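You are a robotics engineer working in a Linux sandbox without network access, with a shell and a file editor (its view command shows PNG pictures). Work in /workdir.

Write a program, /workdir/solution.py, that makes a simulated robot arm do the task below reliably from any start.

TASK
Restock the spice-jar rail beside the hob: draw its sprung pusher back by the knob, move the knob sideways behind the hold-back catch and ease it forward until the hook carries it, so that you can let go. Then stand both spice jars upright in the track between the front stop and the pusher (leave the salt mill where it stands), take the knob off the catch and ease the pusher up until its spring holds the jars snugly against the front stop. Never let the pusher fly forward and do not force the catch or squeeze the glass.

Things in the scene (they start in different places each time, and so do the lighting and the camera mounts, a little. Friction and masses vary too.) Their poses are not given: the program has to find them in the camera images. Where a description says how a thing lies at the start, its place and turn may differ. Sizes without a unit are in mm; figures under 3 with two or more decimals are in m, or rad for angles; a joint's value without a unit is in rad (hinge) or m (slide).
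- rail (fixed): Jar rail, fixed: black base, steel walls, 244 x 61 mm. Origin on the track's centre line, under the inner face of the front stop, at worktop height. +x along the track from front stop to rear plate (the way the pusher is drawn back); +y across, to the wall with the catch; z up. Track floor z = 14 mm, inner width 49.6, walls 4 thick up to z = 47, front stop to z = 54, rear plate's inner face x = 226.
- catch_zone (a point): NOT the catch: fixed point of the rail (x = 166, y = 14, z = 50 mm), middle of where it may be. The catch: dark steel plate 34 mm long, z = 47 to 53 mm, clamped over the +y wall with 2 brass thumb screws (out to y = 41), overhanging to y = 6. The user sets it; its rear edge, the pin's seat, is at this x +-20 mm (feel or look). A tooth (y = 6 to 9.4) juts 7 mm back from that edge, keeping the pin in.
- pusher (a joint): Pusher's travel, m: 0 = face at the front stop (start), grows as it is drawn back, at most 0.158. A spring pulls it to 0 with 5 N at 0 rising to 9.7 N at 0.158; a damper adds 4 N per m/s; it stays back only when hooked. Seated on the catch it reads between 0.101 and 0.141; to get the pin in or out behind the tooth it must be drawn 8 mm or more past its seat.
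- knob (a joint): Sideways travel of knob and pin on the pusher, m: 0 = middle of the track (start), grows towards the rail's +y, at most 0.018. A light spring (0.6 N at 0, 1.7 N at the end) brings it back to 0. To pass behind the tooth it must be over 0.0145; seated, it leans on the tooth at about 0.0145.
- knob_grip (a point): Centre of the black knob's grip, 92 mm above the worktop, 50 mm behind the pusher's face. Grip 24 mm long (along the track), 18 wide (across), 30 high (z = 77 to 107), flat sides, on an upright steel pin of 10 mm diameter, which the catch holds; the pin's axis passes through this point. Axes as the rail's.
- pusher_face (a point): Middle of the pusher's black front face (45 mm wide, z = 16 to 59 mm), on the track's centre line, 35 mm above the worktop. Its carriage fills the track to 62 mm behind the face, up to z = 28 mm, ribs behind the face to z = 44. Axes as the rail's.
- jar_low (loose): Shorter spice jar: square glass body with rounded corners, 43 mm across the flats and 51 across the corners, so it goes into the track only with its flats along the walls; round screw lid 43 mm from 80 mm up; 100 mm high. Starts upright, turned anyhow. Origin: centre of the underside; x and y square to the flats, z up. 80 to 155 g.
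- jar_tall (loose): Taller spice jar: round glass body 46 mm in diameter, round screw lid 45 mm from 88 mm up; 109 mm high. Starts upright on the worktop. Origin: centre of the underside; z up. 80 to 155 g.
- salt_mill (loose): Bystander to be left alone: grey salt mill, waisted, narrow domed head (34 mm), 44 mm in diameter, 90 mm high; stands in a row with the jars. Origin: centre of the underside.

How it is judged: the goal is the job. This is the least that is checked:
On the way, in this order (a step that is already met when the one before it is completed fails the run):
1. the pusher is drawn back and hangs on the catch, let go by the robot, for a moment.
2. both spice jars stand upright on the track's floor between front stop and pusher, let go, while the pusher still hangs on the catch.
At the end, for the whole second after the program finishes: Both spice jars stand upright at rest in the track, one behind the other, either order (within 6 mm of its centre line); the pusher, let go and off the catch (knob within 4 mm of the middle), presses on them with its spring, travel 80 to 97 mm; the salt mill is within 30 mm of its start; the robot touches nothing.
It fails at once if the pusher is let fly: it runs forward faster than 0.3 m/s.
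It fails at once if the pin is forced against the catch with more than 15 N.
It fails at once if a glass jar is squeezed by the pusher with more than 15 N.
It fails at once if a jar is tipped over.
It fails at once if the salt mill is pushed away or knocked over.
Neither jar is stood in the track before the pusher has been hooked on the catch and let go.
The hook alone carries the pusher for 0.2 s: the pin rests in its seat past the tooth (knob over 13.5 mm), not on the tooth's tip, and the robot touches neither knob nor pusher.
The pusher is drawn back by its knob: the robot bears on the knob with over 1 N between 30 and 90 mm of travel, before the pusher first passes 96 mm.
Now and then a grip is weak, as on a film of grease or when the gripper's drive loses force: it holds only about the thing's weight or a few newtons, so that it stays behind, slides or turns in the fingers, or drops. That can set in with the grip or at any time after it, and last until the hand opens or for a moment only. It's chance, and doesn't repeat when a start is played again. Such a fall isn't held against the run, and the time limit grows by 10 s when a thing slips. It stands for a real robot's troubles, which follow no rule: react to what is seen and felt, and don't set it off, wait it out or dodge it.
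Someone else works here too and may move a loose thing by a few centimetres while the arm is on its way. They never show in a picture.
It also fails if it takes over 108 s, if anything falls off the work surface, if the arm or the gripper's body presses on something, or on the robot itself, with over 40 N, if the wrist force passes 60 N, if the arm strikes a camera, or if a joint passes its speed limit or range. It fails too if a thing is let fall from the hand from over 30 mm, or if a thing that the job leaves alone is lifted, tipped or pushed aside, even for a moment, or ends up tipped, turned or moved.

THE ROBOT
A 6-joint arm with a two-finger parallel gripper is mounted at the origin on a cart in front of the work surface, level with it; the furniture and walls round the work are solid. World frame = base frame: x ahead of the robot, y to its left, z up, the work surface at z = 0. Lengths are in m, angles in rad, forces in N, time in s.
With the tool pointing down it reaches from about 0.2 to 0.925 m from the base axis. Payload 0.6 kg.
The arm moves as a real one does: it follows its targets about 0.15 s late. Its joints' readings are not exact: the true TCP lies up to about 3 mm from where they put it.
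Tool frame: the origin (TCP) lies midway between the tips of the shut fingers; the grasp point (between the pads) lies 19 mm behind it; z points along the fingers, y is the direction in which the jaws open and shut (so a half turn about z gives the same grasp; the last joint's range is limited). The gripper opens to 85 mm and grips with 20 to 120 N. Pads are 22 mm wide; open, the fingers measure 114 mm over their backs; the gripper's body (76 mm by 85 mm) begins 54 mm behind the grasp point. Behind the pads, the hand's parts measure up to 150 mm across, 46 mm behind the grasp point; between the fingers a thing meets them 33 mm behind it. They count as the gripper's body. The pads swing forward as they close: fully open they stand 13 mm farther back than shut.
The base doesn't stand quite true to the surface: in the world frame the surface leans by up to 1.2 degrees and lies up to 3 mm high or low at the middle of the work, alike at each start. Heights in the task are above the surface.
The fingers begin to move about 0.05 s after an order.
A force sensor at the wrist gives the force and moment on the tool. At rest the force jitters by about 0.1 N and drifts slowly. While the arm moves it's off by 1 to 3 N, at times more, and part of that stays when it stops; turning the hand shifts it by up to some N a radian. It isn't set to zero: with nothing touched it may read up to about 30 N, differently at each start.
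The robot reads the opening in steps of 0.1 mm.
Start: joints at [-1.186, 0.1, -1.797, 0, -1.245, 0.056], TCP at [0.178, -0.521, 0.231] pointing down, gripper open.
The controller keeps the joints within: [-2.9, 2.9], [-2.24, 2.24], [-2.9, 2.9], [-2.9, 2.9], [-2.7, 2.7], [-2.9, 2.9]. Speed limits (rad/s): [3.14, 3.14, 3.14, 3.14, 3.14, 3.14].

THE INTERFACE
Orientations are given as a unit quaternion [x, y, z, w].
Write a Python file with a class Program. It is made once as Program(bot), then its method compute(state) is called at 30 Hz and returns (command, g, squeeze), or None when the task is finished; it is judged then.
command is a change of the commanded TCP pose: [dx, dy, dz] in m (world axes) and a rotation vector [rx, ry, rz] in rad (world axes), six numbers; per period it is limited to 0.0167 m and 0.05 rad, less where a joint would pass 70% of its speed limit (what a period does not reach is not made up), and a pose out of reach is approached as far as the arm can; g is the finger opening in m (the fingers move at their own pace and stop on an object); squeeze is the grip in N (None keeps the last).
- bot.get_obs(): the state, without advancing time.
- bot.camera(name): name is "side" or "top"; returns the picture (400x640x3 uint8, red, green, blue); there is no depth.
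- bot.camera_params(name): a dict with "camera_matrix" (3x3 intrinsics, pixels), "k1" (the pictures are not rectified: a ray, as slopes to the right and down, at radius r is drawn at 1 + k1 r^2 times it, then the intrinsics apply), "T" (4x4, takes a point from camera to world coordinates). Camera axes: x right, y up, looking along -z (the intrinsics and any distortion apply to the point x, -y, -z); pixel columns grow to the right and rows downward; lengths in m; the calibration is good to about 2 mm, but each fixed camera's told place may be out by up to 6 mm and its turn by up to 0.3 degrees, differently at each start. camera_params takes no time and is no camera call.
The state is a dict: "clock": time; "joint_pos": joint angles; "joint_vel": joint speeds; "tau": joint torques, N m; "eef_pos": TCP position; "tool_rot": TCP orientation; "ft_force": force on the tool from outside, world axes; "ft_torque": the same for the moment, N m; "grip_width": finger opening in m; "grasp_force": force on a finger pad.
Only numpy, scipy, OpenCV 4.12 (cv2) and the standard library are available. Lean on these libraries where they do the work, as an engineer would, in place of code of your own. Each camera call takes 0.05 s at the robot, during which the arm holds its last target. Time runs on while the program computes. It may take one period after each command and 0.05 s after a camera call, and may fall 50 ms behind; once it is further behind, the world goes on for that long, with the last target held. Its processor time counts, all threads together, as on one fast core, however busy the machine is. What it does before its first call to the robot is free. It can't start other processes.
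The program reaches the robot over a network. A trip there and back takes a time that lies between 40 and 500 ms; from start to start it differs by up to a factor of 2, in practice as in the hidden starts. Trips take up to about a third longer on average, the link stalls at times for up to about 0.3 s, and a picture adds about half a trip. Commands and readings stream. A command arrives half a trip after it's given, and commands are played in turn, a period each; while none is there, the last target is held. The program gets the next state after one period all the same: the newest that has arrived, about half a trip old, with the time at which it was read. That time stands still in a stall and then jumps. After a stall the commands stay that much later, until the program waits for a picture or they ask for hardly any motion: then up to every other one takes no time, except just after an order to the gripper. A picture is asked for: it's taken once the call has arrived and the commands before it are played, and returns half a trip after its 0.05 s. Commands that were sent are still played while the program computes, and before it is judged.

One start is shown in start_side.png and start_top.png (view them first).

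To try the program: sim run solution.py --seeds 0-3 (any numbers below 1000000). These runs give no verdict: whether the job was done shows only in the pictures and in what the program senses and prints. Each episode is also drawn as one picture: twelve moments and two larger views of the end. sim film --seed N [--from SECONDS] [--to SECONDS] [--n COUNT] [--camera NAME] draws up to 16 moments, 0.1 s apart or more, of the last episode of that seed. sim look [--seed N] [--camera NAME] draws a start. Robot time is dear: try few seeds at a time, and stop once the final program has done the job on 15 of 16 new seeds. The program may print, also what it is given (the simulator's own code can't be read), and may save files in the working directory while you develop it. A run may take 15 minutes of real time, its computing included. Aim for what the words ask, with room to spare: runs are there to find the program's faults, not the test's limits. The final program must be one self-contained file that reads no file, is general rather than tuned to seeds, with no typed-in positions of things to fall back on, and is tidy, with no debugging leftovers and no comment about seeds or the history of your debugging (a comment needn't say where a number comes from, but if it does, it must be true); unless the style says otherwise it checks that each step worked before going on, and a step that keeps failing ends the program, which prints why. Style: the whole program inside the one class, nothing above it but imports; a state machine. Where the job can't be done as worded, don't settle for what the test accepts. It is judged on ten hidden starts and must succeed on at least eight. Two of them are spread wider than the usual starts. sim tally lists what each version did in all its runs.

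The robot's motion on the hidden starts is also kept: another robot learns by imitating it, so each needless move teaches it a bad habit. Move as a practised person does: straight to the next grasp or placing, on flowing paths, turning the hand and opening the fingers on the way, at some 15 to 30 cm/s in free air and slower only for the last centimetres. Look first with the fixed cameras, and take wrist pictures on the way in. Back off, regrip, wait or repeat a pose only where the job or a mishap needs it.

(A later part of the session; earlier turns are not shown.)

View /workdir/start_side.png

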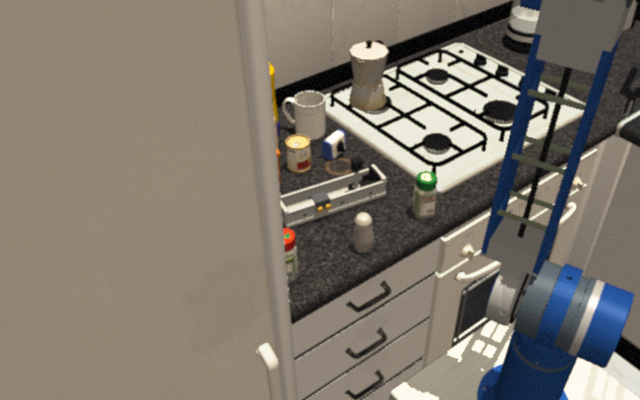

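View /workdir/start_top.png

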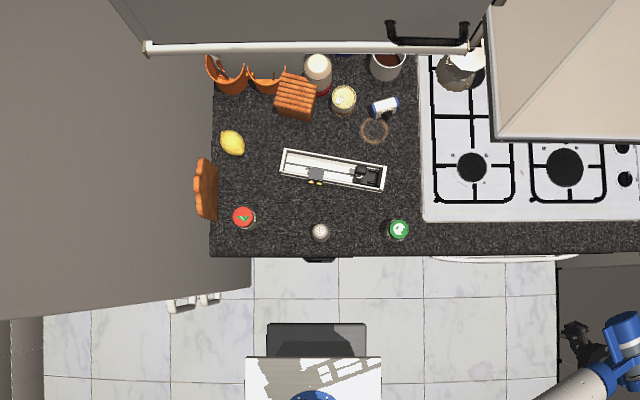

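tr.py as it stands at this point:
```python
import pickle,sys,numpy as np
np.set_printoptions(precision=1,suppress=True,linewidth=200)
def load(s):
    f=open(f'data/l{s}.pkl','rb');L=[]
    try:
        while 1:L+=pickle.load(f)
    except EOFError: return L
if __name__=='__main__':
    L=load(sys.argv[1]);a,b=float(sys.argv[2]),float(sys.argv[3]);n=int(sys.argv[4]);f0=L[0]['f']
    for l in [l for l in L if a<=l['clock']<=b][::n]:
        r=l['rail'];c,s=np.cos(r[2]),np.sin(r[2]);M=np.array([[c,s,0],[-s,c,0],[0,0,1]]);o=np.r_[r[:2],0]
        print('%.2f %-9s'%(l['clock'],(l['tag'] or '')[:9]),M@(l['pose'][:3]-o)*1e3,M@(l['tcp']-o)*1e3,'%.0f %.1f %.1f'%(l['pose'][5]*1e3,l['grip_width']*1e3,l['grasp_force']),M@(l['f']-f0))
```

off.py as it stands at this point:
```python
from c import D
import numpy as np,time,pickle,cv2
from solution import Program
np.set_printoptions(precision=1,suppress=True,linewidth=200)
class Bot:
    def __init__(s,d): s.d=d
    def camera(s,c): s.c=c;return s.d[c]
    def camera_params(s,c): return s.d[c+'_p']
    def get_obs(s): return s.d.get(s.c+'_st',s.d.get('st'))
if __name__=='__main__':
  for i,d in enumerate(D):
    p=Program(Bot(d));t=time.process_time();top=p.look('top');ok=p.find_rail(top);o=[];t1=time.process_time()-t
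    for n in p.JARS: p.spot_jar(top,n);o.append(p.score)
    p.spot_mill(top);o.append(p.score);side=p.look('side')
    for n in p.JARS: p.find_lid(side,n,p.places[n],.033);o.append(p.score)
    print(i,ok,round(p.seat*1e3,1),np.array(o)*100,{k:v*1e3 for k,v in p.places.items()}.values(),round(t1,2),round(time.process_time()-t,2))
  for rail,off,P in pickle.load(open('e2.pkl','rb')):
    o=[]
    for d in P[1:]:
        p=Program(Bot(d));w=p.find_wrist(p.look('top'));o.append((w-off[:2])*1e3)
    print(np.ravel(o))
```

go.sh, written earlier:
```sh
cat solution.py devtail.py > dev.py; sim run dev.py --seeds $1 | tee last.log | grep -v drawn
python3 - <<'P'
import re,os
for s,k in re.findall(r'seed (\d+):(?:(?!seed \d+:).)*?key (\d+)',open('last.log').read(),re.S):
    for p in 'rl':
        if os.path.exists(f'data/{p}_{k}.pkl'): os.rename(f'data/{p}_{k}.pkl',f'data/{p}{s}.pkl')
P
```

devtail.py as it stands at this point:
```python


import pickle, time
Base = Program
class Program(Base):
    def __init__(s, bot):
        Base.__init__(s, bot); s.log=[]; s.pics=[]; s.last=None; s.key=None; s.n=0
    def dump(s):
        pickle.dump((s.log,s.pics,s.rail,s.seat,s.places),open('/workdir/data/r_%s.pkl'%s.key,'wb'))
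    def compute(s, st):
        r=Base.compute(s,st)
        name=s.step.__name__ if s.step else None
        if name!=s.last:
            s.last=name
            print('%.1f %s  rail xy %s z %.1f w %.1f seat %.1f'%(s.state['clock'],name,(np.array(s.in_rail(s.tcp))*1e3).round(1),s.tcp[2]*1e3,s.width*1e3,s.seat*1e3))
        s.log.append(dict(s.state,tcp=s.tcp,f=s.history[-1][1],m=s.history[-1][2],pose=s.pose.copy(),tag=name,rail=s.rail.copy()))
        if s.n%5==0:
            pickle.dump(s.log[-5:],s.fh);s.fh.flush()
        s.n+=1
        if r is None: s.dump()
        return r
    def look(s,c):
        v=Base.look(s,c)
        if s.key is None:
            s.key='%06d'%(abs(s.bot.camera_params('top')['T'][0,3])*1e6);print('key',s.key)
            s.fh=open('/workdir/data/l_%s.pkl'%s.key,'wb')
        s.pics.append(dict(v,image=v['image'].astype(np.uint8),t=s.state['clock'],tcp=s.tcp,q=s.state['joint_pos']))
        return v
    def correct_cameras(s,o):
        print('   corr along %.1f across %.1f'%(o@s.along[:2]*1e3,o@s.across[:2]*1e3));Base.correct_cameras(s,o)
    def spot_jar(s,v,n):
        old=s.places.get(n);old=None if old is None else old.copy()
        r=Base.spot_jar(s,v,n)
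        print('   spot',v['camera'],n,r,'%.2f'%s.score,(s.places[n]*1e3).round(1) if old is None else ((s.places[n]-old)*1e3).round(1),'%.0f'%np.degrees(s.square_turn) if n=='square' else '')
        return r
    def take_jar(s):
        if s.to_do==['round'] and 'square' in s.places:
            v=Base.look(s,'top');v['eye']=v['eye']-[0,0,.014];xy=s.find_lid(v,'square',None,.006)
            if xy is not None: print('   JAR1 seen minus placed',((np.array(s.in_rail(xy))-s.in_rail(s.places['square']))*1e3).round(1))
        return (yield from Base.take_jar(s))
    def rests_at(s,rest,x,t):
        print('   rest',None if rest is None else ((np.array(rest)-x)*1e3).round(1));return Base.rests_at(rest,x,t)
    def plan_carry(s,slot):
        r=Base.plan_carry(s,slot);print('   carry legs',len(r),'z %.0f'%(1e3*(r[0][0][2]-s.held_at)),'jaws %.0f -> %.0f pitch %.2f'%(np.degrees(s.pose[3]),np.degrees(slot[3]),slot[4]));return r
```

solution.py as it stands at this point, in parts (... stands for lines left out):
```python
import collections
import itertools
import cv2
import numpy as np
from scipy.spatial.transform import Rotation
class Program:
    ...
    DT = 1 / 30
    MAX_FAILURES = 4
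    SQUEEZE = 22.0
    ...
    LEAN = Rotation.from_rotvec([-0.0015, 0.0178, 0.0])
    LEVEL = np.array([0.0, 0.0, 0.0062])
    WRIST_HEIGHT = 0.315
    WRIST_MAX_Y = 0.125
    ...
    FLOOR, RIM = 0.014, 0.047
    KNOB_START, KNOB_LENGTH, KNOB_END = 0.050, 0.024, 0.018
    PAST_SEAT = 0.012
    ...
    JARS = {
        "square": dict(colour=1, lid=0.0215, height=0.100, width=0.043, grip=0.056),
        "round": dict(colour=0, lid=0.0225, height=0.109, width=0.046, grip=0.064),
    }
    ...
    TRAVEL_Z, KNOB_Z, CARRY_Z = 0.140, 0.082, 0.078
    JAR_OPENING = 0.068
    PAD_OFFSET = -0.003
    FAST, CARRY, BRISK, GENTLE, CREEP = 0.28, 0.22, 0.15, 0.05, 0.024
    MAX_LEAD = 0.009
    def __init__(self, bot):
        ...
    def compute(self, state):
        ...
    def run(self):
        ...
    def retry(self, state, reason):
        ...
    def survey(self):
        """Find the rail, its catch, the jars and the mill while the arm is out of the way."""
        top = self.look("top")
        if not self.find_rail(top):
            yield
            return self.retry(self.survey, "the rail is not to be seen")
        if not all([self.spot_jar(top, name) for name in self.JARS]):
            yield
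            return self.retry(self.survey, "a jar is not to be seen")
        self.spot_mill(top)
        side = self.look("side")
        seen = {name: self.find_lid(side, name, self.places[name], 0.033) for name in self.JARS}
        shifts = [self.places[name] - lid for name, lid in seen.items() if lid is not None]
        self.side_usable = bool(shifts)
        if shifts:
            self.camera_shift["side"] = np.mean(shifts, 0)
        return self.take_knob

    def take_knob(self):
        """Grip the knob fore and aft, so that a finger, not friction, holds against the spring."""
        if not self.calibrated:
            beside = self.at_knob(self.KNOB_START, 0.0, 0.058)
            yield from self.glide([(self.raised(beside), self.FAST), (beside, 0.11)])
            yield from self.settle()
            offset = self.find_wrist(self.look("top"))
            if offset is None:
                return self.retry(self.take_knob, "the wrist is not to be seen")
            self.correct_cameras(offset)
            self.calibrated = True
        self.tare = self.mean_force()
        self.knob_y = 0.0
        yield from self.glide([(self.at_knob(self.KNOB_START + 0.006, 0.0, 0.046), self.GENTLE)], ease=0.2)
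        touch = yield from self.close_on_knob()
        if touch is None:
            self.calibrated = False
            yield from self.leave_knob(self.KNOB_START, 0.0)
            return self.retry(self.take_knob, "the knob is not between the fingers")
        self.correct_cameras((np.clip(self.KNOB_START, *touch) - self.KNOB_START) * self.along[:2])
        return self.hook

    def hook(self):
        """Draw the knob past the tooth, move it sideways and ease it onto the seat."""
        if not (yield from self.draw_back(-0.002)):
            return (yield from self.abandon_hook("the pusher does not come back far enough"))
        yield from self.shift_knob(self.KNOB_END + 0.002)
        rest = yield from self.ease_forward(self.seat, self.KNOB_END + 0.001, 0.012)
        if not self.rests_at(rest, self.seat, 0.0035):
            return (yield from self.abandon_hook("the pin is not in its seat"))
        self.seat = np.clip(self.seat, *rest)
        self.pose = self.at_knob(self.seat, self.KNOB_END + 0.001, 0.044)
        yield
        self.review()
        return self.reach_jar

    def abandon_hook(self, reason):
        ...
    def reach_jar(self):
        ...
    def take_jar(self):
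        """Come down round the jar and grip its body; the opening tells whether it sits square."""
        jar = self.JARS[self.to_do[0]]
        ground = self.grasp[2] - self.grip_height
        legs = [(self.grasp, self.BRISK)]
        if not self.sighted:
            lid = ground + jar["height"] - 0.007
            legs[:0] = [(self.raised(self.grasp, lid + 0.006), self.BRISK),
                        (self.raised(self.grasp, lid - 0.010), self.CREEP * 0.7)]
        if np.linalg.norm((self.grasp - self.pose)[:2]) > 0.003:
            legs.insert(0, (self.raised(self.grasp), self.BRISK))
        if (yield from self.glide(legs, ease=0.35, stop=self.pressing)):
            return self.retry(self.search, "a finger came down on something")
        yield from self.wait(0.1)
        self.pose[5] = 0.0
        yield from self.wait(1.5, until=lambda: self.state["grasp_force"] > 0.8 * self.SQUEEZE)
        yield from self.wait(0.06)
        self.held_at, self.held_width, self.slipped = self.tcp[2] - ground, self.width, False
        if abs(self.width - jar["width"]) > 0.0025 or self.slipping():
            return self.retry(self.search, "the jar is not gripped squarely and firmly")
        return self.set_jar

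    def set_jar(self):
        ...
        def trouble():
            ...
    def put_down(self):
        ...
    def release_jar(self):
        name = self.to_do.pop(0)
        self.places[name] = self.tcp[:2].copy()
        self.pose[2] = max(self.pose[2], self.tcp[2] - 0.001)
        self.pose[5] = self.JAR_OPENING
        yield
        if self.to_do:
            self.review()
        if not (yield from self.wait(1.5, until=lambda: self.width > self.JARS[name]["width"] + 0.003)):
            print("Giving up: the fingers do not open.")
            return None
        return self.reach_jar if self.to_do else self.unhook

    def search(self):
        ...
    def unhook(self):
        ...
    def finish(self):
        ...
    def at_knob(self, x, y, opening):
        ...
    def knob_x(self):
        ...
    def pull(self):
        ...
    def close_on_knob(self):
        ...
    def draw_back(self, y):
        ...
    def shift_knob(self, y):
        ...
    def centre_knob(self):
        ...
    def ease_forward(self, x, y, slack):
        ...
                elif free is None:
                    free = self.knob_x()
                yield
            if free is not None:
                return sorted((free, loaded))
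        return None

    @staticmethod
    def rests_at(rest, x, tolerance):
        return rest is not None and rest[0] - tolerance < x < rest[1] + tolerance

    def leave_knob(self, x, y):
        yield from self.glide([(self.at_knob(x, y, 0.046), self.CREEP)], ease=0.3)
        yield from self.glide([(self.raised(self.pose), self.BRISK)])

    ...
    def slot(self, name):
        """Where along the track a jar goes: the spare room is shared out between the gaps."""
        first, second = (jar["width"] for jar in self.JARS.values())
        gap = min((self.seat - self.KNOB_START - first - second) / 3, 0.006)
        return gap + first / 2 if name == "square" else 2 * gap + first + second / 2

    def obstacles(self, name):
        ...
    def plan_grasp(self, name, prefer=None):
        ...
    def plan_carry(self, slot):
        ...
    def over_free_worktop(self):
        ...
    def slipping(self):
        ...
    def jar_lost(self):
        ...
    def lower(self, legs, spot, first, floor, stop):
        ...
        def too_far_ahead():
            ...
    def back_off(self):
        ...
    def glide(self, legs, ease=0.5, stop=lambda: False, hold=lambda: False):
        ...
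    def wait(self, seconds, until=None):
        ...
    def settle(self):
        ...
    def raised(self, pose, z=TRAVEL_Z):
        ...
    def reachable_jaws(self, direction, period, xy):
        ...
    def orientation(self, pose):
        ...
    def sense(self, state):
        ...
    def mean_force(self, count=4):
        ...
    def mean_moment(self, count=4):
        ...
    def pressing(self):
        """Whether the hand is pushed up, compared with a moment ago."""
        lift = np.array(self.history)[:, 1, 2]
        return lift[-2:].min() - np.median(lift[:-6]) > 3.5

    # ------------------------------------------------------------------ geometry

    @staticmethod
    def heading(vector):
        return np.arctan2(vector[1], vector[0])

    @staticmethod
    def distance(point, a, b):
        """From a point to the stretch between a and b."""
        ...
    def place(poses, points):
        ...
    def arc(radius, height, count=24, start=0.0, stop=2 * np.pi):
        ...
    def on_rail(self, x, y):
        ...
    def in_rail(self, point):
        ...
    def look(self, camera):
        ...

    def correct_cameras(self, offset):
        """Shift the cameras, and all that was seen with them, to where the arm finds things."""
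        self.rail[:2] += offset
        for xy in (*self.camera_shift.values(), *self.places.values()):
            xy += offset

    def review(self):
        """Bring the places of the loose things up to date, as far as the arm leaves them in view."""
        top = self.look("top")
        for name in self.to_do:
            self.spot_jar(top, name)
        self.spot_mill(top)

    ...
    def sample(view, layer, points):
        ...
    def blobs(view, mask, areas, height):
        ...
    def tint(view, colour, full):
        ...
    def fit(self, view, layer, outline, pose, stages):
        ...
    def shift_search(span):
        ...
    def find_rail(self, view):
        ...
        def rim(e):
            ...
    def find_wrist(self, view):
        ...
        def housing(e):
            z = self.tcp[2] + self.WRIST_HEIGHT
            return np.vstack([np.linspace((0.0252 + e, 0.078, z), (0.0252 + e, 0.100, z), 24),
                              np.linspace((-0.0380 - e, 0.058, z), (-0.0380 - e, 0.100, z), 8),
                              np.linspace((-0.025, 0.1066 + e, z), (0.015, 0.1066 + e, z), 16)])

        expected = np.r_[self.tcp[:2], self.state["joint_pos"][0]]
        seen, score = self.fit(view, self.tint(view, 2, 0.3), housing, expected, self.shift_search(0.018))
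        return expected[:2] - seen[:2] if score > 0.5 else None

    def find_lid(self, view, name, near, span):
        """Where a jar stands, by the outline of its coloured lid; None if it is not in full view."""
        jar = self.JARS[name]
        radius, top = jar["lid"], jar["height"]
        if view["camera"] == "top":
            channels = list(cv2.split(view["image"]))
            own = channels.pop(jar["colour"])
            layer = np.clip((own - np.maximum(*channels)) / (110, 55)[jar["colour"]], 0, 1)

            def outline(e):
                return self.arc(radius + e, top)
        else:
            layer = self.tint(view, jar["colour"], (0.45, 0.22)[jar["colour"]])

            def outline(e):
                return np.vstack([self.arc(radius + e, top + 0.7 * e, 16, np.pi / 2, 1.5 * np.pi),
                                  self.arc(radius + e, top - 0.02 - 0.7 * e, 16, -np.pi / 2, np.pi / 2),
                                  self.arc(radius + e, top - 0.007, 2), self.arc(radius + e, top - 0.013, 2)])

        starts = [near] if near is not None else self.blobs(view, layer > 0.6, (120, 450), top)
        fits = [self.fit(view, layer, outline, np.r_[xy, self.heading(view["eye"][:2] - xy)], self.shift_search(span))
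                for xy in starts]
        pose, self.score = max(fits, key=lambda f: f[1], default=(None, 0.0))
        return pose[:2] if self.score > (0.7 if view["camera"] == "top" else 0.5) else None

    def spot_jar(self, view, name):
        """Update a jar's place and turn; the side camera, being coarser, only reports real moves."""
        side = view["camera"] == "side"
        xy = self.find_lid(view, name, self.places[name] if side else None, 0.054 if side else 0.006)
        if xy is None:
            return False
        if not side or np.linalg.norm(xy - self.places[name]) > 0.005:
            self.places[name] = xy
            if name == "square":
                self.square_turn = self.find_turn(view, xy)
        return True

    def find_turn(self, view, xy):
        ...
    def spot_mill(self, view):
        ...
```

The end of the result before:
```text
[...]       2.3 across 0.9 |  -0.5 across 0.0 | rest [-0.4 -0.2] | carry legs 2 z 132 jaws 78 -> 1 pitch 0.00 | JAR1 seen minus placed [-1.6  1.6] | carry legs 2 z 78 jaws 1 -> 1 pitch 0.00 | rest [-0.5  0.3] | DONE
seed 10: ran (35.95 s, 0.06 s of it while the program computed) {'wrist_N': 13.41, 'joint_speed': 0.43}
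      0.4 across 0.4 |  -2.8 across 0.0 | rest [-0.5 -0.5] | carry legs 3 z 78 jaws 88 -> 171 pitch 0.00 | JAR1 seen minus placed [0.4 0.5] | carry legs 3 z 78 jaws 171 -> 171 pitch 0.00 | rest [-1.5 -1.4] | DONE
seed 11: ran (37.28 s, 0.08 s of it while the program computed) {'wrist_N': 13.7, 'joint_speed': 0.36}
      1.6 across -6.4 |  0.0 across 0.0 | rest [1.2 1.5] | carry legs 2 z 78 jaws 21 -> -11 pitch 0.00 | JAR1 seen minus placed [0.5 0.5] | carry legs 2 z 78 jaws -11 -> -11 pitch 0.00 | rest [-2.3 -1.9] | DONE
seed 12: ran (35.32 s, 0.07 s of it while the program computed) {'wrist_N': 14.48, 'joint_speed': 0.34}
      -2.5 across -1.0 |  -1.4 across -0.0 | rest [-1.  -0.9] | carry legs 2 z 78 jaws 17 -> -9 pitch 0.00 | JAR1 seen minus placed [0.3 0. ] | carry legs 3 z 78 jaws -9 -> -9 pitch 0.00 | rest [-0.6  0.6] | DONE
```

```bash
cd /workdir; python3 - <<'E'
s=open('solution.py').read()
def rep(a,b):
    global s
    assert a in s,a
    s=s.replace(a,b)
rep("""            offset = self.find_wrist(self.look("top"))
""","""            top = self.look("top")
            self.review(top)
            offset = self.find_wrist(top)
""")
s=s.replace("self.review()",'self.review(self.look("top"))')
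rep('''    def review(self):''','''    def review(self, top):''')
rep('''in view."""
        top = self.look("top")
''','''in view."""
''')
rep("""        self.pose[5] = 0.0
        yield from self.wait(1.5, until=lambda: self.state["grasp_force"] > 0.8""","""        self.pose[5] = 0.0
        yield
        if "square" not in self.to_do:
            self.learn_from_first_jar(self.look("top"))
        yield from self.wait(1.5, until=lambda: self.state["grasp_force"] > 0.8""")
rep('''    @staticmethod
    def sample(''','''    def learn_from_first_jar(self, top):
        """Aim the second jar better by how far from the hand's place the first is seen to stand."""
        seen = self.find_lid(top, "square", self.places["square"], 0.006, self.FLOOR)
        if seen is not None:
            error = (self.places["square"] - seen) @ self.across[:2]
            self.places["square"] = seen
            self.correct_cameras(0.7 * np.clip(error, -0.003, 0.003) * self.across[:2])

    @staticmethod
    def sample(''')
rep("def find_lid(self, view, name, near, span):","def find_lid(self, view, name, near, span, ground=0.0):")
rep('radius, top = jar["lid"], jar["height"]','radius, top = jar["lid"], ground + jar["height"]')
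rep("""        return gap + first / 2 if name == "square" else 2 * gap + first + second / 2
""","""        if name == "square":
            return gap + first / 2
        start = self.in_rail(self.places["square"])[0] + first / 2
        return start + second / 2 + min((self.seat - self.KNOB_START - start - second) / 2, 0.006)
""")
rep("0.1066 + e","0.1072 + e")
open('solution.py','w').write(s)
d=open('devtail.py').read()
i=d.index("    def take_jar(s):");j=d.index("    def rests_at")
d=d[:i]+d[j:]
open('devtail.py','w').write(d)
E
cat > faults.py <<'E'

Dev=Program
class Program(Dev):
    done=False
    def once(s,key):
        if s.key==key and not s.done: s.done=True;print('   corr FAULT');return True
    def set_jar(s):
        if s.to_do==['round'] and s.once('358313'): s.rail[:2]+=.0035*s.across[:2]
        if s.to_do[0]=='square' and s.once('358024'): s.rail[:2]-=.0055*s.across[:2]
        return (yield from Dev.set_jar(s))
    def slipping(s):
        if s.step.__name__=='set_jar' and s.tcp[2]>s.held_at+.012 and s.once('344720'): s.slipped=True
        return Dev.slipping(s)
    def hook(s):
        if s.once('360164'): s.KNOB_END=.007
        return (yield from Dev.hook(s))
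    def abandon_hook(s,r):
        s.KNOB_END=.018
        return (yield from Dev.abandon_hook(s,r))
    def take_jar(s):
        if s.once('332586'):
            s.sighted=False;s.grasp[:2]+=.028*np.array([np.cos(s.grasp[3]),np.sin(s.grasp[3])])
        if s.once('335523'):
            s.grasp[3]+=.4
        return (yield from Dev.take_jar(s))
E
sed -i 's/cat solution.py devtail.py/cat solution.py devtail.py $2/' go.sh; bash go.sh 0,1,2,4,9,11 faults.py
```

```text
seed 0: ran (48.01 s) {'wrist_N': 14.37, 'joint_speed': 0.44}
      -0.5 across 5.0 |  -0.6 across 0.0 | rest [-0.1  0. ] | carry legs 2 z 78 jaws 158 -> 169 pitch 0.00 |  0.0 across -0.4 | corr FAULT | carry legs 2 z 132 jaws 169 -> 169 pitch 0.00 | Trying again: the jar slips in the fingers. |  0.0 across 0.0 | carry legs 2 z 132 jaws 169 -> 169 pitch 0.00 | rest [-1.5 -1.3] | DONE
     WEAK ('put_down', 21.8) ('put_down', 24.1)
seed 1: ran (36.41 s, 0.07 s of it while the program computed) {'wrist_N': 30.02, 'joint_speed': 0.39}
      -5.9 across -3.2 |  -2.1 across 0.0 | rest [0.1 0.2] | corr FAULT | carry legs 2 z 78 jaws 45 -> 4 pitch 0.00 | The jar met an edge; moving it over. |  0.0 across 2.0 |  0.0 across -1.6 | carry legs 3 z 78 jaws 4 -> 4 pitch 0.00 | The jar met an edge; moving it over. |  0.0 across 2.0 | rest [-1.6 -1.4] | DONE
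seed 2: ran (45.0 s, 0.07 s of it while the program computed) {'wrist_N': 15.8, 'joint_speed': 0.43}; upsets: ['jar_low was moved 19 mm at 3.0 s']
      -2.0 across 5.6 |  -1.1 across 0.0 | rest [1.4 1.5] | carry legs 2 z 78 jaws 157 -> 170 pitch 0.00 | corr FAULT | Trying again: the jar slips in the fingers. | carry legs 2 z 78 jaws 157 -> 170 pitch 0.00 |  0.0 across 0.5 | carry legs 3 z 78 jaws 170 -> 170 pitch 0.00 | rest [-0.8 -0.5] | DONE
seed 4: ran (60.89 s, 0.06 s of it while the program computed) {'wrist_N': 30.85, 'joint_speed': 0.4}
      1.0 across -6.3 |  -1.8 across 0.0 | corr FAULT | rest [ 9.7 10. ] | Trying again: the pin is not in its seat. |  2.0 across 0.4 |  -1.9 across 0.0 | rest [2.8 2.9] | carry legs 3 z 78 jaws 136 -> 170 pitch -0.01 | Trying again: the jar slips in the fingers. | carry legs 2 z 78 jaws 150 -> 170 pitch 0.00 | carry legs 3 z 78 jaws 170 -> 170 pitch 0.00 | rest [-0.9  0.3] | DONE
     WEAK ('put_down', 28.7) ('put_down', 28.7)
seed 9: ran (38.55 s, 0.07 s of it while the program computed) {'wrist_N': 28.21, 'joint_speed': 0.41}; upsets: ['jar_low was moved 22 mm at 2.9 s']
      -1.1 across 7.7 |  -1.3 across 0.0 | rest [-0.4 -0.1] | corr FAULT | Trying again: a finger came down on something. | carry legs 2 z 78 jaws 172 -> 181 pitch 0.00 |  -0.0 across 0.0 | carry legs 2 z 78 jaws 181 -> 181 pitch 0.00 | rest [-0.2  0.3] | DONE
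seed 11: ran (41.54 s, 0.05 s of it while the program computed) {'wrist_N': 13.99, 'joint_speed': 0.4}
      2.0 across -6.4 |  -0.5 across 0.0 | rest [1.4 1.6] | corr FAULT | Trying again: the jar is not gripped squarely and firmly. | carry legs 2 z 78 jaws 21 -> -11 pitch 0.00 |  0.0 across -0.4 | carry legs 2 z 78 jaws -11 -> -11 pitch 0.00 | rest [-2.2 -2. ] | DONE
```

```bash
cd /workdir; python3 tr.py 0 21.0 27 4; echo; python3 tr.py 4 8.3 13 4; echo;  python3 tr.py 4 27.2 33 4; grep -A45 "^seed 4:" last.log | cut -c1-110
```

```bash
cd /workdir; cat > an7.py <<'E'
from off import *
from tr import load
import glob,re
R=[]
for f in sorted(glob.glob('data/r[0-9]*.pkl')):
    s=int(re.findall(r'\d+',f)[0]);L,P,rail,seat,pl=pickle.load(open(f,'rb'))
    p=Program(None);v=dict(P[0]);v['image']=v['image'].astype(np.float32);p.find_rail(v);g=v['image'].mean(2)
    o=[]
    for dx,sg in ((-.005,1),(-.039,-1)):
        xs=np.arange(-.005,.005,.0001);X,Y=np.meshgrid(p.seat+dx+xs,np.linspace(.016,.027,12),indexing='ij')
        h=lambda e:p.sample(v,g,p.place(p.rail,np.c_[X.ravel()+sg*e,Y.ravel(),0*X.ravel()+.053]).reshape(*X.shape,3))
        sc=(h(.0015)-h(-.0015)).mean(1);o+= [xs[sc.argmax()]*1e3,sc.max()]
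    R.append([(seat-p.seat)*1e3,*o]);print(s,np.array(R[-1]))
R=np.array(R);print(R.mean(0),R.std(0))
E
python3 an7.py
```

```text
21.04 take_jar  [245.2  96.3  64. ] [244.6  96.1  64.9] 0 59.8 0.0 [-8.1  2.2  0. ]
21.18 take_jar  [245.2  96.3  64. ] [244.8  95.8  65.1] 0 44.5 22.5 [-8.2  2.   3.5]
21.32 set_jar   [245.2  92.8  65.3] [244.8  92.3  65.1] 0 44.5 22.4 [-8.1  2.   2.5]
21.46 put_down  [245.2  92.8  70.9] [244.8  92.3  65. ] 0 44.7 5.8 [-7.7  1.9 -0.2]
21.60 put_down  [245.2  92.8  70.9] [244.6  92.6  65.3] 0 44.7 5.0 [-7.7  1.4 -0.6]
21.72 put_down  [245.2  92.8  70.9] [244.4  93.3  68.8] 0 44.7 4.2 [-7.9  2.1 -0.1]
21.86 put_down  [245.2  92.8  70.9] [244.6  92.8  71.3] 0 44.7 3.5 [-8.1  2.1 -0.1]
22.00 put_down  [245.2  92.8  70.5] [244.6  92.8  71.5] 0 44.6 5.0 [-7.9  2.4 -0.3]
22.11 put_down  [245.2  92.8  68.4] [244.6  92.7  71.6] 0 44.6 5.1 [-8.   2.2 -0.6]
22.15 put_down  [245.2  92.8  65.2] [244.6  92.7  71.6] 0 44.6 5.1 [-7.9  2.5 -0.6]
22.36 put_down  [245.2  92.8  62.7] [244.8  92.4  71.6] 0 44.6 5.1 [-7.7  2.5 -0.4]
22.52 put_down  [245.2  92.8  62.3] [244.9  92.1  71.4] 0 44.6 5.2 [-7.9  2.8  0.6]
22.64 put_down  [245.2  92.8  61.6] [245.   91.8  69.7] 0 44.6 5.8 [-8.2  3.2  0.8]
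22.80 put_down  [245.2  92.8  61.6] [244.9  91.9  65.7] 0 44.6 6.7 [-7.8  2.1  0.4]
22.92 put_down  [245.2  92.8  61.6] [244.9  92.   63.8] 0 44.7 5.0 [-7.8  1.6  0.9]
23.06 put_down  [245.2  92.8  61.6] [244.8  92.1  63. ] 0 44.7 5.1 [-8.2  1.5  0.8]
23.20 put_down  [245.2  92.8  61.5] [244.8  92.2  62.8] 0 44.7 5.1 [-7.9  1.4  0.7]
23.33 put_down  [245.2  92.8  60. ] [244.8  92.3  62.7] 0 44.7 5.1 [-7.8  1.3  0.7]
23.47 put_down  [245.2  92.8  58.4] [244.7  92.4  62.6] 0 44.7 5.1 [-8.2  1.3  0.7]
23.60 put_down  [245.2  92.8  57.1] [244.7  92.4  61.4] 0 44.7 5.0 [-7.8  1.   0.8]
23.72 put_down  [245.2  92.8  57.1] [244.7  92.5  60. ] 0 44.7 5.1 [-7.9  1.6  1. ]
23.87 put_down  [245.2  92.8  57.1] [244.6  92.6  58.4] 0 44.7 5.1 [-7.8  1.4  0.5]
23.98 put_down  [245.2  92.8  57.1] [244.6  92.6  58. ] 0 44.7 5.0 [-8.   1.4  0.7]
24.06 put_down  [245.2  92.8  57.1] [244.6  92.6  58. ] 0 44.7 5.0 [-8.   1.4  0.5]
24.06 put_down  [245.2  92.8  57.1] [244.6  92.6  58. ] 0 44.7 5.0 [-8.   1.4  0.5]
24.39 search    [245.2  92.8  57.1] [244.6  92.5  58. ] 68 44.7 4.9 [-7.9  1.4  0.5]
24.50 search    [245.2  92.8  57.1] [244.6  92.5  58. ] 68 44.7 4.8 [-8.1  1.4  0.5]
24.66 search    [245.2  92.8  57.1] [244.5  92.8  57.8] 68 59.2 0.0 [-7.7  2.   0.1]
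24.78 search    [245.2  92.8  57.5] [244.5  92.8  57.8] 68 68.0 0.0 [-8.   2.2  0.1]
24.93 search    [245.2  92.8  63. ] [244.5  92.8  57.8] 68 68.0 0.0 [-7.8  2.1  0.1]
25.05 search    [245.2  92.8  77.5] [244.5  92.8  57.8] 68 68.0 0.0 [-8.   1.9  0.1]
25.20 search    [245.2  92.8  97.1] [244.3  93.3  58.4] 68 68.0 0.0 [-8.2  1.8 -0.1]
25.29 search    [245.2  92.8 116.8] [244.2  93.6  62.6] 68 68.0 0.0 [-8.1  1.8 -0.4]
25.47 search    [245.2  92.8 132.5] [244.6  92.8  82.5] 68 68.0 0.0 [-7.4  1.5 -0.5]
25.57 search    [245.2  92.8 139.2] [244.9  92.4  98.7] 68 68.0 0.0 [-8.4  1.1 -0.5]
25.73 search    [245.2  92.8 140. ] [245.1  92.2 121.4] 68 68.0 0.0 [-7.7  3.7  0.8]
26.52 search    [243.2  92.4 140. ] [244.6  92.6 140.8] 68 68.0 0.0 [-7.8  2.1 -0.1]
26.68 search    [229.3  89.6 140. ] [244.6  92.5 140.9] 68 68.0 0.0 [-7.9  2.  -0.1]
26.80 search    [199.2  83.5 140. ] [243.6  92.1 141.1] 68 68.0 0.0 [-7.9  2.5 -0.1]
26.92 search    [162.9  76.1 140. ] [236.9  90.4 141.6] 68 68.0 0.0 [-6.4  2.3 -0.3]
26.92 search    [126.3  68.7 140. ] [236.9  90.4 141.6] 68 68.0 0.0 [-6.4  2.3 -0.3]

8.32 hook      [182.3   5.   82. ] [183.8   4.2  83.2] 36 24.3 4.6 [-9.1 -3.2  2.1]
8.43 hook      [178.3   5.   82. ] [184.6   4.3  83. ] 36 30.1 0.1 [-1.3 -2.1  0. ]
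8.61 hook      [174.4   5.   82. ] [185.3   5.   82.5] 36 35.5 0.0 [-0.5 -2.1  0. ]
8.73 hook      [172.   5.  82.] [182.6   5.1  82.5] 36 35.5 0.0 [-0.2 -2.2 -0. ]
8.84 hook      [171.8   5.   82. ] [179.3   5.   82.7] 36 35.5 0.0 [-0.  -1.9 -0. ]
8.96 hook      [171.8   5.   82. ] [175.6   4.8  82.9] 36 35.5 2.7 [ 4.3 -1.9  1.1]
9.12 hook      [171.8   5.   82. ] [175.3   4.8  83. ] 33 35.5 4.3 [ 8.1 -2.3 -1.1]
9.27 hook      [171.8   5.   82. ] [175.3   4.8  83. ] 28 35.5 4.3 [ 8.2 -2.4 -1.2]
9.40 hook      [171.8   5.   82. ] [176.2   4.8  83.2] 0 33.2 6.1 [12.3 -1.8  0.4]
9.53 hook      [171.8   5.   82. ] [178.4   4.7  83.7] 0 28.0 8.8 [17.7 -2.4  0.4]
9.68 hook      [172.2   5.1  82. ] [180.3   4.6  84.1] 0 23.5 22.6 [18.1 -2.1  1.6]
9.79 hook      [179.6   5.7  82. ] [180.3   4.6  84.1] 0 23.5 22.7 [18.3 -1.9  1.8]
9.94 hook      [188.   6.  82.] [180.3   4.6  84.1] 0 23.5 22.7 [18.3 -1.8  1.8]
10.07 hook      [188.8   6.   82. ] [180.6   4.7  84.1] 0 23.5 21.8 [11.7 -3.4 -1.3]
10.16 hook      [188.8   6.   82. ] [181.2   4.8  84. ] 0 23.5 21.6 [ 1.9 -4.6 -1.5]
10.34 hook      [188.8   6.   82. ] [182.5   5.1  83.7] 0 23.5 22.3 [-9.7 -3.1  2.1]
10.46 hook      [188.8   3.3  82. ] [182.6   4.9  83.7] 0 23.5 22.5 [-9.6 -2.9  2. ]
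10.61 hook      [188.8  -2.9  82. ] [182.6   4.8  83.7] 0 23.5 22.6 [-9.5 -3.1  2.2]
10.73 hook      [188.8  -5.5  82. ] [182.8   4.2  83.7] 0 23.5 22.6 [-10.1  -2.9   1.6]
10.87 hook      [188.8  -5.5  82. ] [183.1   0.3  83.7] 0 23.5 22.6 [-9.5 -2.2  2. ]
10.98 hook      [188.8  -5.5  82. ] [183.   -2.9  83.6] 24 23.5 22.8 [-9.2  2.6  6.1]
11.12 hook      [187.9  -5.5  82. ] [182.8  -3.2  83.5] 27 23.5 22.8 [-9.6  6.1  8. ]
11.27 hook      [184.4  -5.5  82. ] [182.8  -3.2  83.5] 34 23.5 22.7 [-9.5  6.3  7.9]
11.41 hook      [178.3  -5.5  82. ] [182.6  -3.7  83. ] 36 27.5 4.3 [-8.1  2.9  2.7]
11.53 hook      [171.6  -5.5  82. ] [181.   -3.7  82.5] 36 34.0 4.5 [-8.9  2.8  1.6]
11.68 hook      [165.   -5.5  82. ] [176.4  -3.8  82.2] 36 35.5 4.3 [-8.8  2.7  3.9]
11.79 hook      [158.3  -5.5  82. ] [171.7  -3.9  82.2] 36 35.5 4.2 [-8.8  2.8  4.2]
11.93 hook      [151.6  -5.5  82. ] [165.8  -3.9  82.3] 36 35.5 4.1 [-8.9  3.6  5. ]
12.05 hook      [145.   -5.5  82. ] [159.7  -3.9  82.3] 36 35.5 4.0 [-8.9  3.   3.9]
12.18 hook      [138.3  -5.5  82. ] [153.2  -3.9  82.3] 36 35.5 3.9 [-8.   2.9  4.3]
12.30 hook      [131.6  -5.5  82. ] [147.4  -3.9  82.3] 36 35.5 3.9 [-8.4  3.4  3.1]
12.47 hook      [125.   -5.5  82. ] [138.9  -4.   82.3] 36 35.5 3.7 [-8.1  2.7  3.7]
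12.60 hook      [118.3  -5.5  82. ] [133.6  -4.   82.3] 36 35.5 3.7 [-7.3  2.6  3.3]
12.73 hook      [111.6  -5.5  82. ] [127.7  -4.   82.3] 36 35.5 3.6 [-7.2  2.6  3.1]
12.88 hook      [105.   -5.5  82. ] [120.9  -4.   82.4] 36 35.5 3.5 [-7.2  2.   3.6]

27.20 take_jar  [244.3 118.9  56.2] [243.7 118.7  57.1] 0 46.2 1.2 [ 2.5 -1.6  1.6]
27.35 set_jar   [244.3 118.9  56.3] [243.9 118.7  57.2] 0 42.8 23.4 [ 0.8 -2.5  4.5]
27.45 set_jar   [244.3 118.9  58.7] [243.9 118.7  57.2] 0 42.8 23.4 [ 0.5 -2.4  4.3]
27.60 set_jar   [244.3 118.9  70. ] [243.9 118.7  57.2] 0 42.8 23.4 [ 0.8 -2.2  4.5]
27.75 set_jar   [244.3 118.9  88.7] [243.9 118.7  57.3] 0 42.8 23.3 [ 0.8 -2.9  0.8]
27.88 set_jar   [244.2 118.9 108.7] [243.4 119.8  59.8] 0 42.8 23.2 [ 0.7 -2.9 -0.6]
28.02 set_jar   [240.2 117.8 125.9] [243.5 119.6  73.2] 0 42.8 23.2 [ 0.9 -2.8 -1.3]
28.15 set_jar   [223.6 113.3 134.1] [244.  118.7  92.7] 0 42.8 23.2 [ 1.8 -3.8 -1.5]
28.25 set_jar   [196.9 106.  135.2] [244.  118.3 107.7] 0 42.8 23.2 [ 1.3 -3.  -0.4]
28.42 set_jar   [168.6  98.3 135.2] [237.3 116.2 128. ] 0 42.8 23.2 [ 2.3 -3.7  0.5]
28.55 set_jar   [140.3  90.6 135.2] [220.3 111.5 135.3] 0 42.8 23.2 [ 1.9 -3.  -0.3]
28.68 put_down  [140.3  90.6 135.2] [199.4 105.2 137.3] 0 42.8 8.7 [ 0.3 -3.3  0.5]
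28.82 put_down  [140.3  90.6 135.2] [170.3  97.4 137.4] 0 42.4 27.2 [ 3.  -3.9 -1.9]
28.95 put_down  [140.3  90.6 135.2] [146.4  91.7 137.5] 0 42.4 27.2 [ 1.  -3.3 -0.3]
29.07 put_down  [140.3  90.6 135.2] [140.2  90.2 137.5] 0 42.4 27.2 [ 1.3 -3.6 -0.7]
29.21 put_down  [140.3  90.6 135.1] [139.7  90.2 137. ] 0 42.4 27.2 [ 1.8 -3.4 -0.7]
29.30 put_down  [140.3  90.6 132.3] [139.8  90.3 136.6] 0 42.4 27.2 [ 1.  -3.6 -0.6]
29.45 put_down  [140.3  90.6 123.2] [139.8  90.4 136.4] 0 42.4 27.2 [ 1.5 -3.7 -0.7]
29.61 put_down  [140.3  90.6 110.2] [140.   90.1 135.8] 0 42.4 27.2 [ 1.7 -3.4 -0.5]
29.74 put_down  [140.3  90.6  96.9] [140.1  89.5 131.9] 0 42.4 27.2 [ 1.2 -3.6  0.2]
29.88 put_down  [140.3  90.6  86.9] [140.   90.  120.7] 0 42.4 27.2 [ 1.2 -3.9  0.5]
30.02 put_down  [140.3  90.6  86.9] [139.9  90.4 107.4] 0 42.4 27.2 [ 0.6 -3.5  0.7]
30.13 put_down  [140.3  90.6  83.6] [139.9  90.5  95.8] 0 42.4 27.2 [ 0.9 -2.5 -1. ]
30.28 put_down  [140.3  90.6  77. ] [139.7  91.   88.1] 0 42.4 27.2 [ 1.6 -3.4 -0.9]
30.42 put_down  [140.3  90.6  77. ] [140.   90.2  87.7] 0 42.4 27.2 [ 1.6 -3.6 -0.7]
30.54 put_down  [140.3  90.6  73.8] [140.   89.7  83.2] 0 42.4 27.2 [ 1.1 -3.3 -0.7]
30.68 put_down  [140.3  90.6  68.1] [139.7  90.7  78.3] 0 42.4 27.2 [ 1.5 -3.5 -0.8]
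30.79 put_down  [140.3  90.6  68.1] [139.8  90.2  77.1] 0 42.4 27.2 [ 1.2 -3.6  0.2]
30.95 put_down  [140.3  90.6  61.7] [139.7  90.2  71.6] 0 42.4 27.2 [ 1.8 -4.2 -0.9]
31.06 put_down  [140.3  90.6  60.2] [139.7  90.7  69.2] 0 42.4 27.2 [ 1.7 -3.3 -0.8]
31.19 put_down  [140.3  90.6  57.1] [139.8  90.   66.2] 0 42.4 27.2 [ 1.1 -4.  -0.1]
31.33 put_down  [140.3  90.6  54.7] [139.7  90.4  62.1] 0 42.4 28.0 [ 1.7 -1.6  7.3]
31.48 search    [140.3  90.6  61.1] [139.8  90.3  62. ] 68 42.4 29.2 [ 1.5  3.  18.9]
31.59 search    [140.3  90.6  61.1] [139.8  90.1  62. ] 68 42.4 30.4 [ 0.5  7.8 29.9]
31.73 search    [140.3  90.6  61.1] [139.9  89.6  60.6] 68 58.1 0.0 [ 1.4 -3.1  0.3]
31.88 search    [140.3  90.6  62.2] [139.6  90.7  60.8] 68 68.0 0.0 [ 1.2 -3.6  0.3]
32.02 search    [140.3  90.6  69.8] [139.6  90.8  61.1] 68 68.0 0.0 [ 1.5 -3.8  0.4]
32.13 search    [140.3  90.6  86.2] [139.6  90.8  61.5] 68 68.0 0.0 [ 1.4 -3.4 -0.3]
32.28 search    [140.3  90.6 106.1] [139.6  91.   65. ] 68 68.0 0.0 [ 1.  -3.8 -0.6]
32.42 search    [140.3  90.6 124.8] [139.7  90.6  75.1] 68 68.0 0.0 [ 1.3 -3.7 -0.2]
32.53 search    [140.3  90.6 136.6] [139.8  90.6  88.3] 68 68.0 0.0 [ 0.9 -2.2 -1. ]
32.68 search    [140.3  90.6 139.9] [139.8  90.  110.2] 68 68.0 0.0 [ 1.3 -4.2 -0.2]
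seed 4: ran (60.89 s, 0.06 s of it while the program computed)
  peaks (forces smoothed over 0.04 s; joint_speed as a share of its limit): {'wrist_N': 30.85, 'joint_speed': 
  printed:
    key 360164
       spot top square True 0.85 [544.1 129.5] 136
       spot top round True 0.87 [ 532.4 -157.5] 
    0.6 take_knob  rail xy [-461.8  365.9] z 226.5 w 85.4 seat 171.8
       spot top square True 0.85 [ 0.1 -0. ] 136
       spot top round True 0.87 [0. 0.] 
       corr along 1.0 across -6.3
       corr along -1.8 across 0.0
       corr FAULT
    5.8 hook  rail xy [55.7 -3.5] z 83.4 w 23.5 seat 171.8
       rest [ 9.7 10. ]
    Trying again: the pin is not in its seat.
    15.9 take_knob  rail xy [49.2 -3.6] z 119.2 w 46.0 seat 171.8
       spot top square True 0.85 [0. 0.] 136
       spot top round True 0.87 [ 0.4 -0.1] 
       corr along 2.0 across 0.4
       corr along -1.9 across 0.0
    18.9 hook  rail xy [55.6 -3.5] z 83.2 w 23.8 seat 171.8
       rest [2.8 2.9]
       spot top square False 0.00 [0. 0.] 136
       spot top round True 0.87 [0. 0.] 
    22.9 reach_jar  rail xy [172.1  15.9] z 82.9 w 44.0 seat 174.6
       spot side square False 0.02 [0. 0.] 136
    24.9 take_jar  rail xy [243.8 117.8] z 142.0 w 68.0 seat 174.6
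       carry legs 3 z 78 jaws 136 -> 170 pitch -0.01
    27.4 set_jar  rail xy [243.9 118.7] z 57.2 w 42.8 seat 174.6
    Trying again: the jar slips in the fingers.
    28.6 put_down  rail xy [215.4 109.9] z 136.2 w 42.4 seat 174.6
    31.4 search  rail xy [139.7  90.4] z 62.1 w 42.4 seat 174.6
       spot side square False 0.01 [0. 0.] 136
       spot top square False 0.00 [0. 0.] 136
       spot top square True 0.87 [   9.2 -107.5] 150
    35.6 reach_jar  rail xy [-95.6  46.8] z 141.1 w 68.0 seat 174.6
       spot side square True 0.81 [0. 0.] 150
    37.2 take_jar  rail xy [139.1  90.2] z 141.1 w 68.0 seat 174.6
       carry legs 2 z 78 jaws 150 -> 170 pitch 0.00
    38.8 set_jar  rail xy [139.8  89.8] z 57.5 w 42.6 seat 174.6
    42.6 release_jar  rail xy [27.  -0.4] z 71.5 w 42.6 seat 174.6
       spot top round True 0.87 [-0.1 -0.1] 
    43.0 reach_jar  rail xy [26.9 -0.7] z 70.9 w 61.9 seat 174.6
       spot side round True 0.72 [0. 0.] 
    44.7 take_jar  rail xy [-40.4  76.9] z 141.4 w 68.0 seat 174.6
       carry legs 3 z 78 jaws 170 -> 170 pitch 0.00
```

```text
0 [ 0.   0.5 77.1 -0.6 18.1]
1 [ 0.1  4.9 25.4  0.5 69.7]
10 [-0.5  4.9 39.1  0.  63.5]
11 [ 1.4  1.3 83.1  1.1 96.1]
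12 [-0.9  0.9 69.6 -0.8 93.6]
13 [ 1.3  1.5 74.4  1.1 94.5]
18 [ 2.3  1.5 70.1 -4.9 70.5]
19 [  0.5   3.4  71.    0.5 102.3]
2 [ 1.4  2.  68.8  0.1 19.5]
3 [ -1.2   0.6 103.6   0.   75.9]
4 [ 2.8  2.7 73.3  0.8 59.5]
5 [ 0.9  2.7 37.9  1.2 96. ]
6 [-0.2  0.2 49.7 -1.2 99. ]
7 [ 1.   1.9 66.1  0.2 59.8]
8 [-0.2  0.5 81.5 -3.8 66.4]
9 [-0.1  0.  82.8 -0.3 95.4]
[ 0.5  1.8 67.1 -0.4 73.7] [ 1.1  1.5 19.3  1.7 25.5]
```

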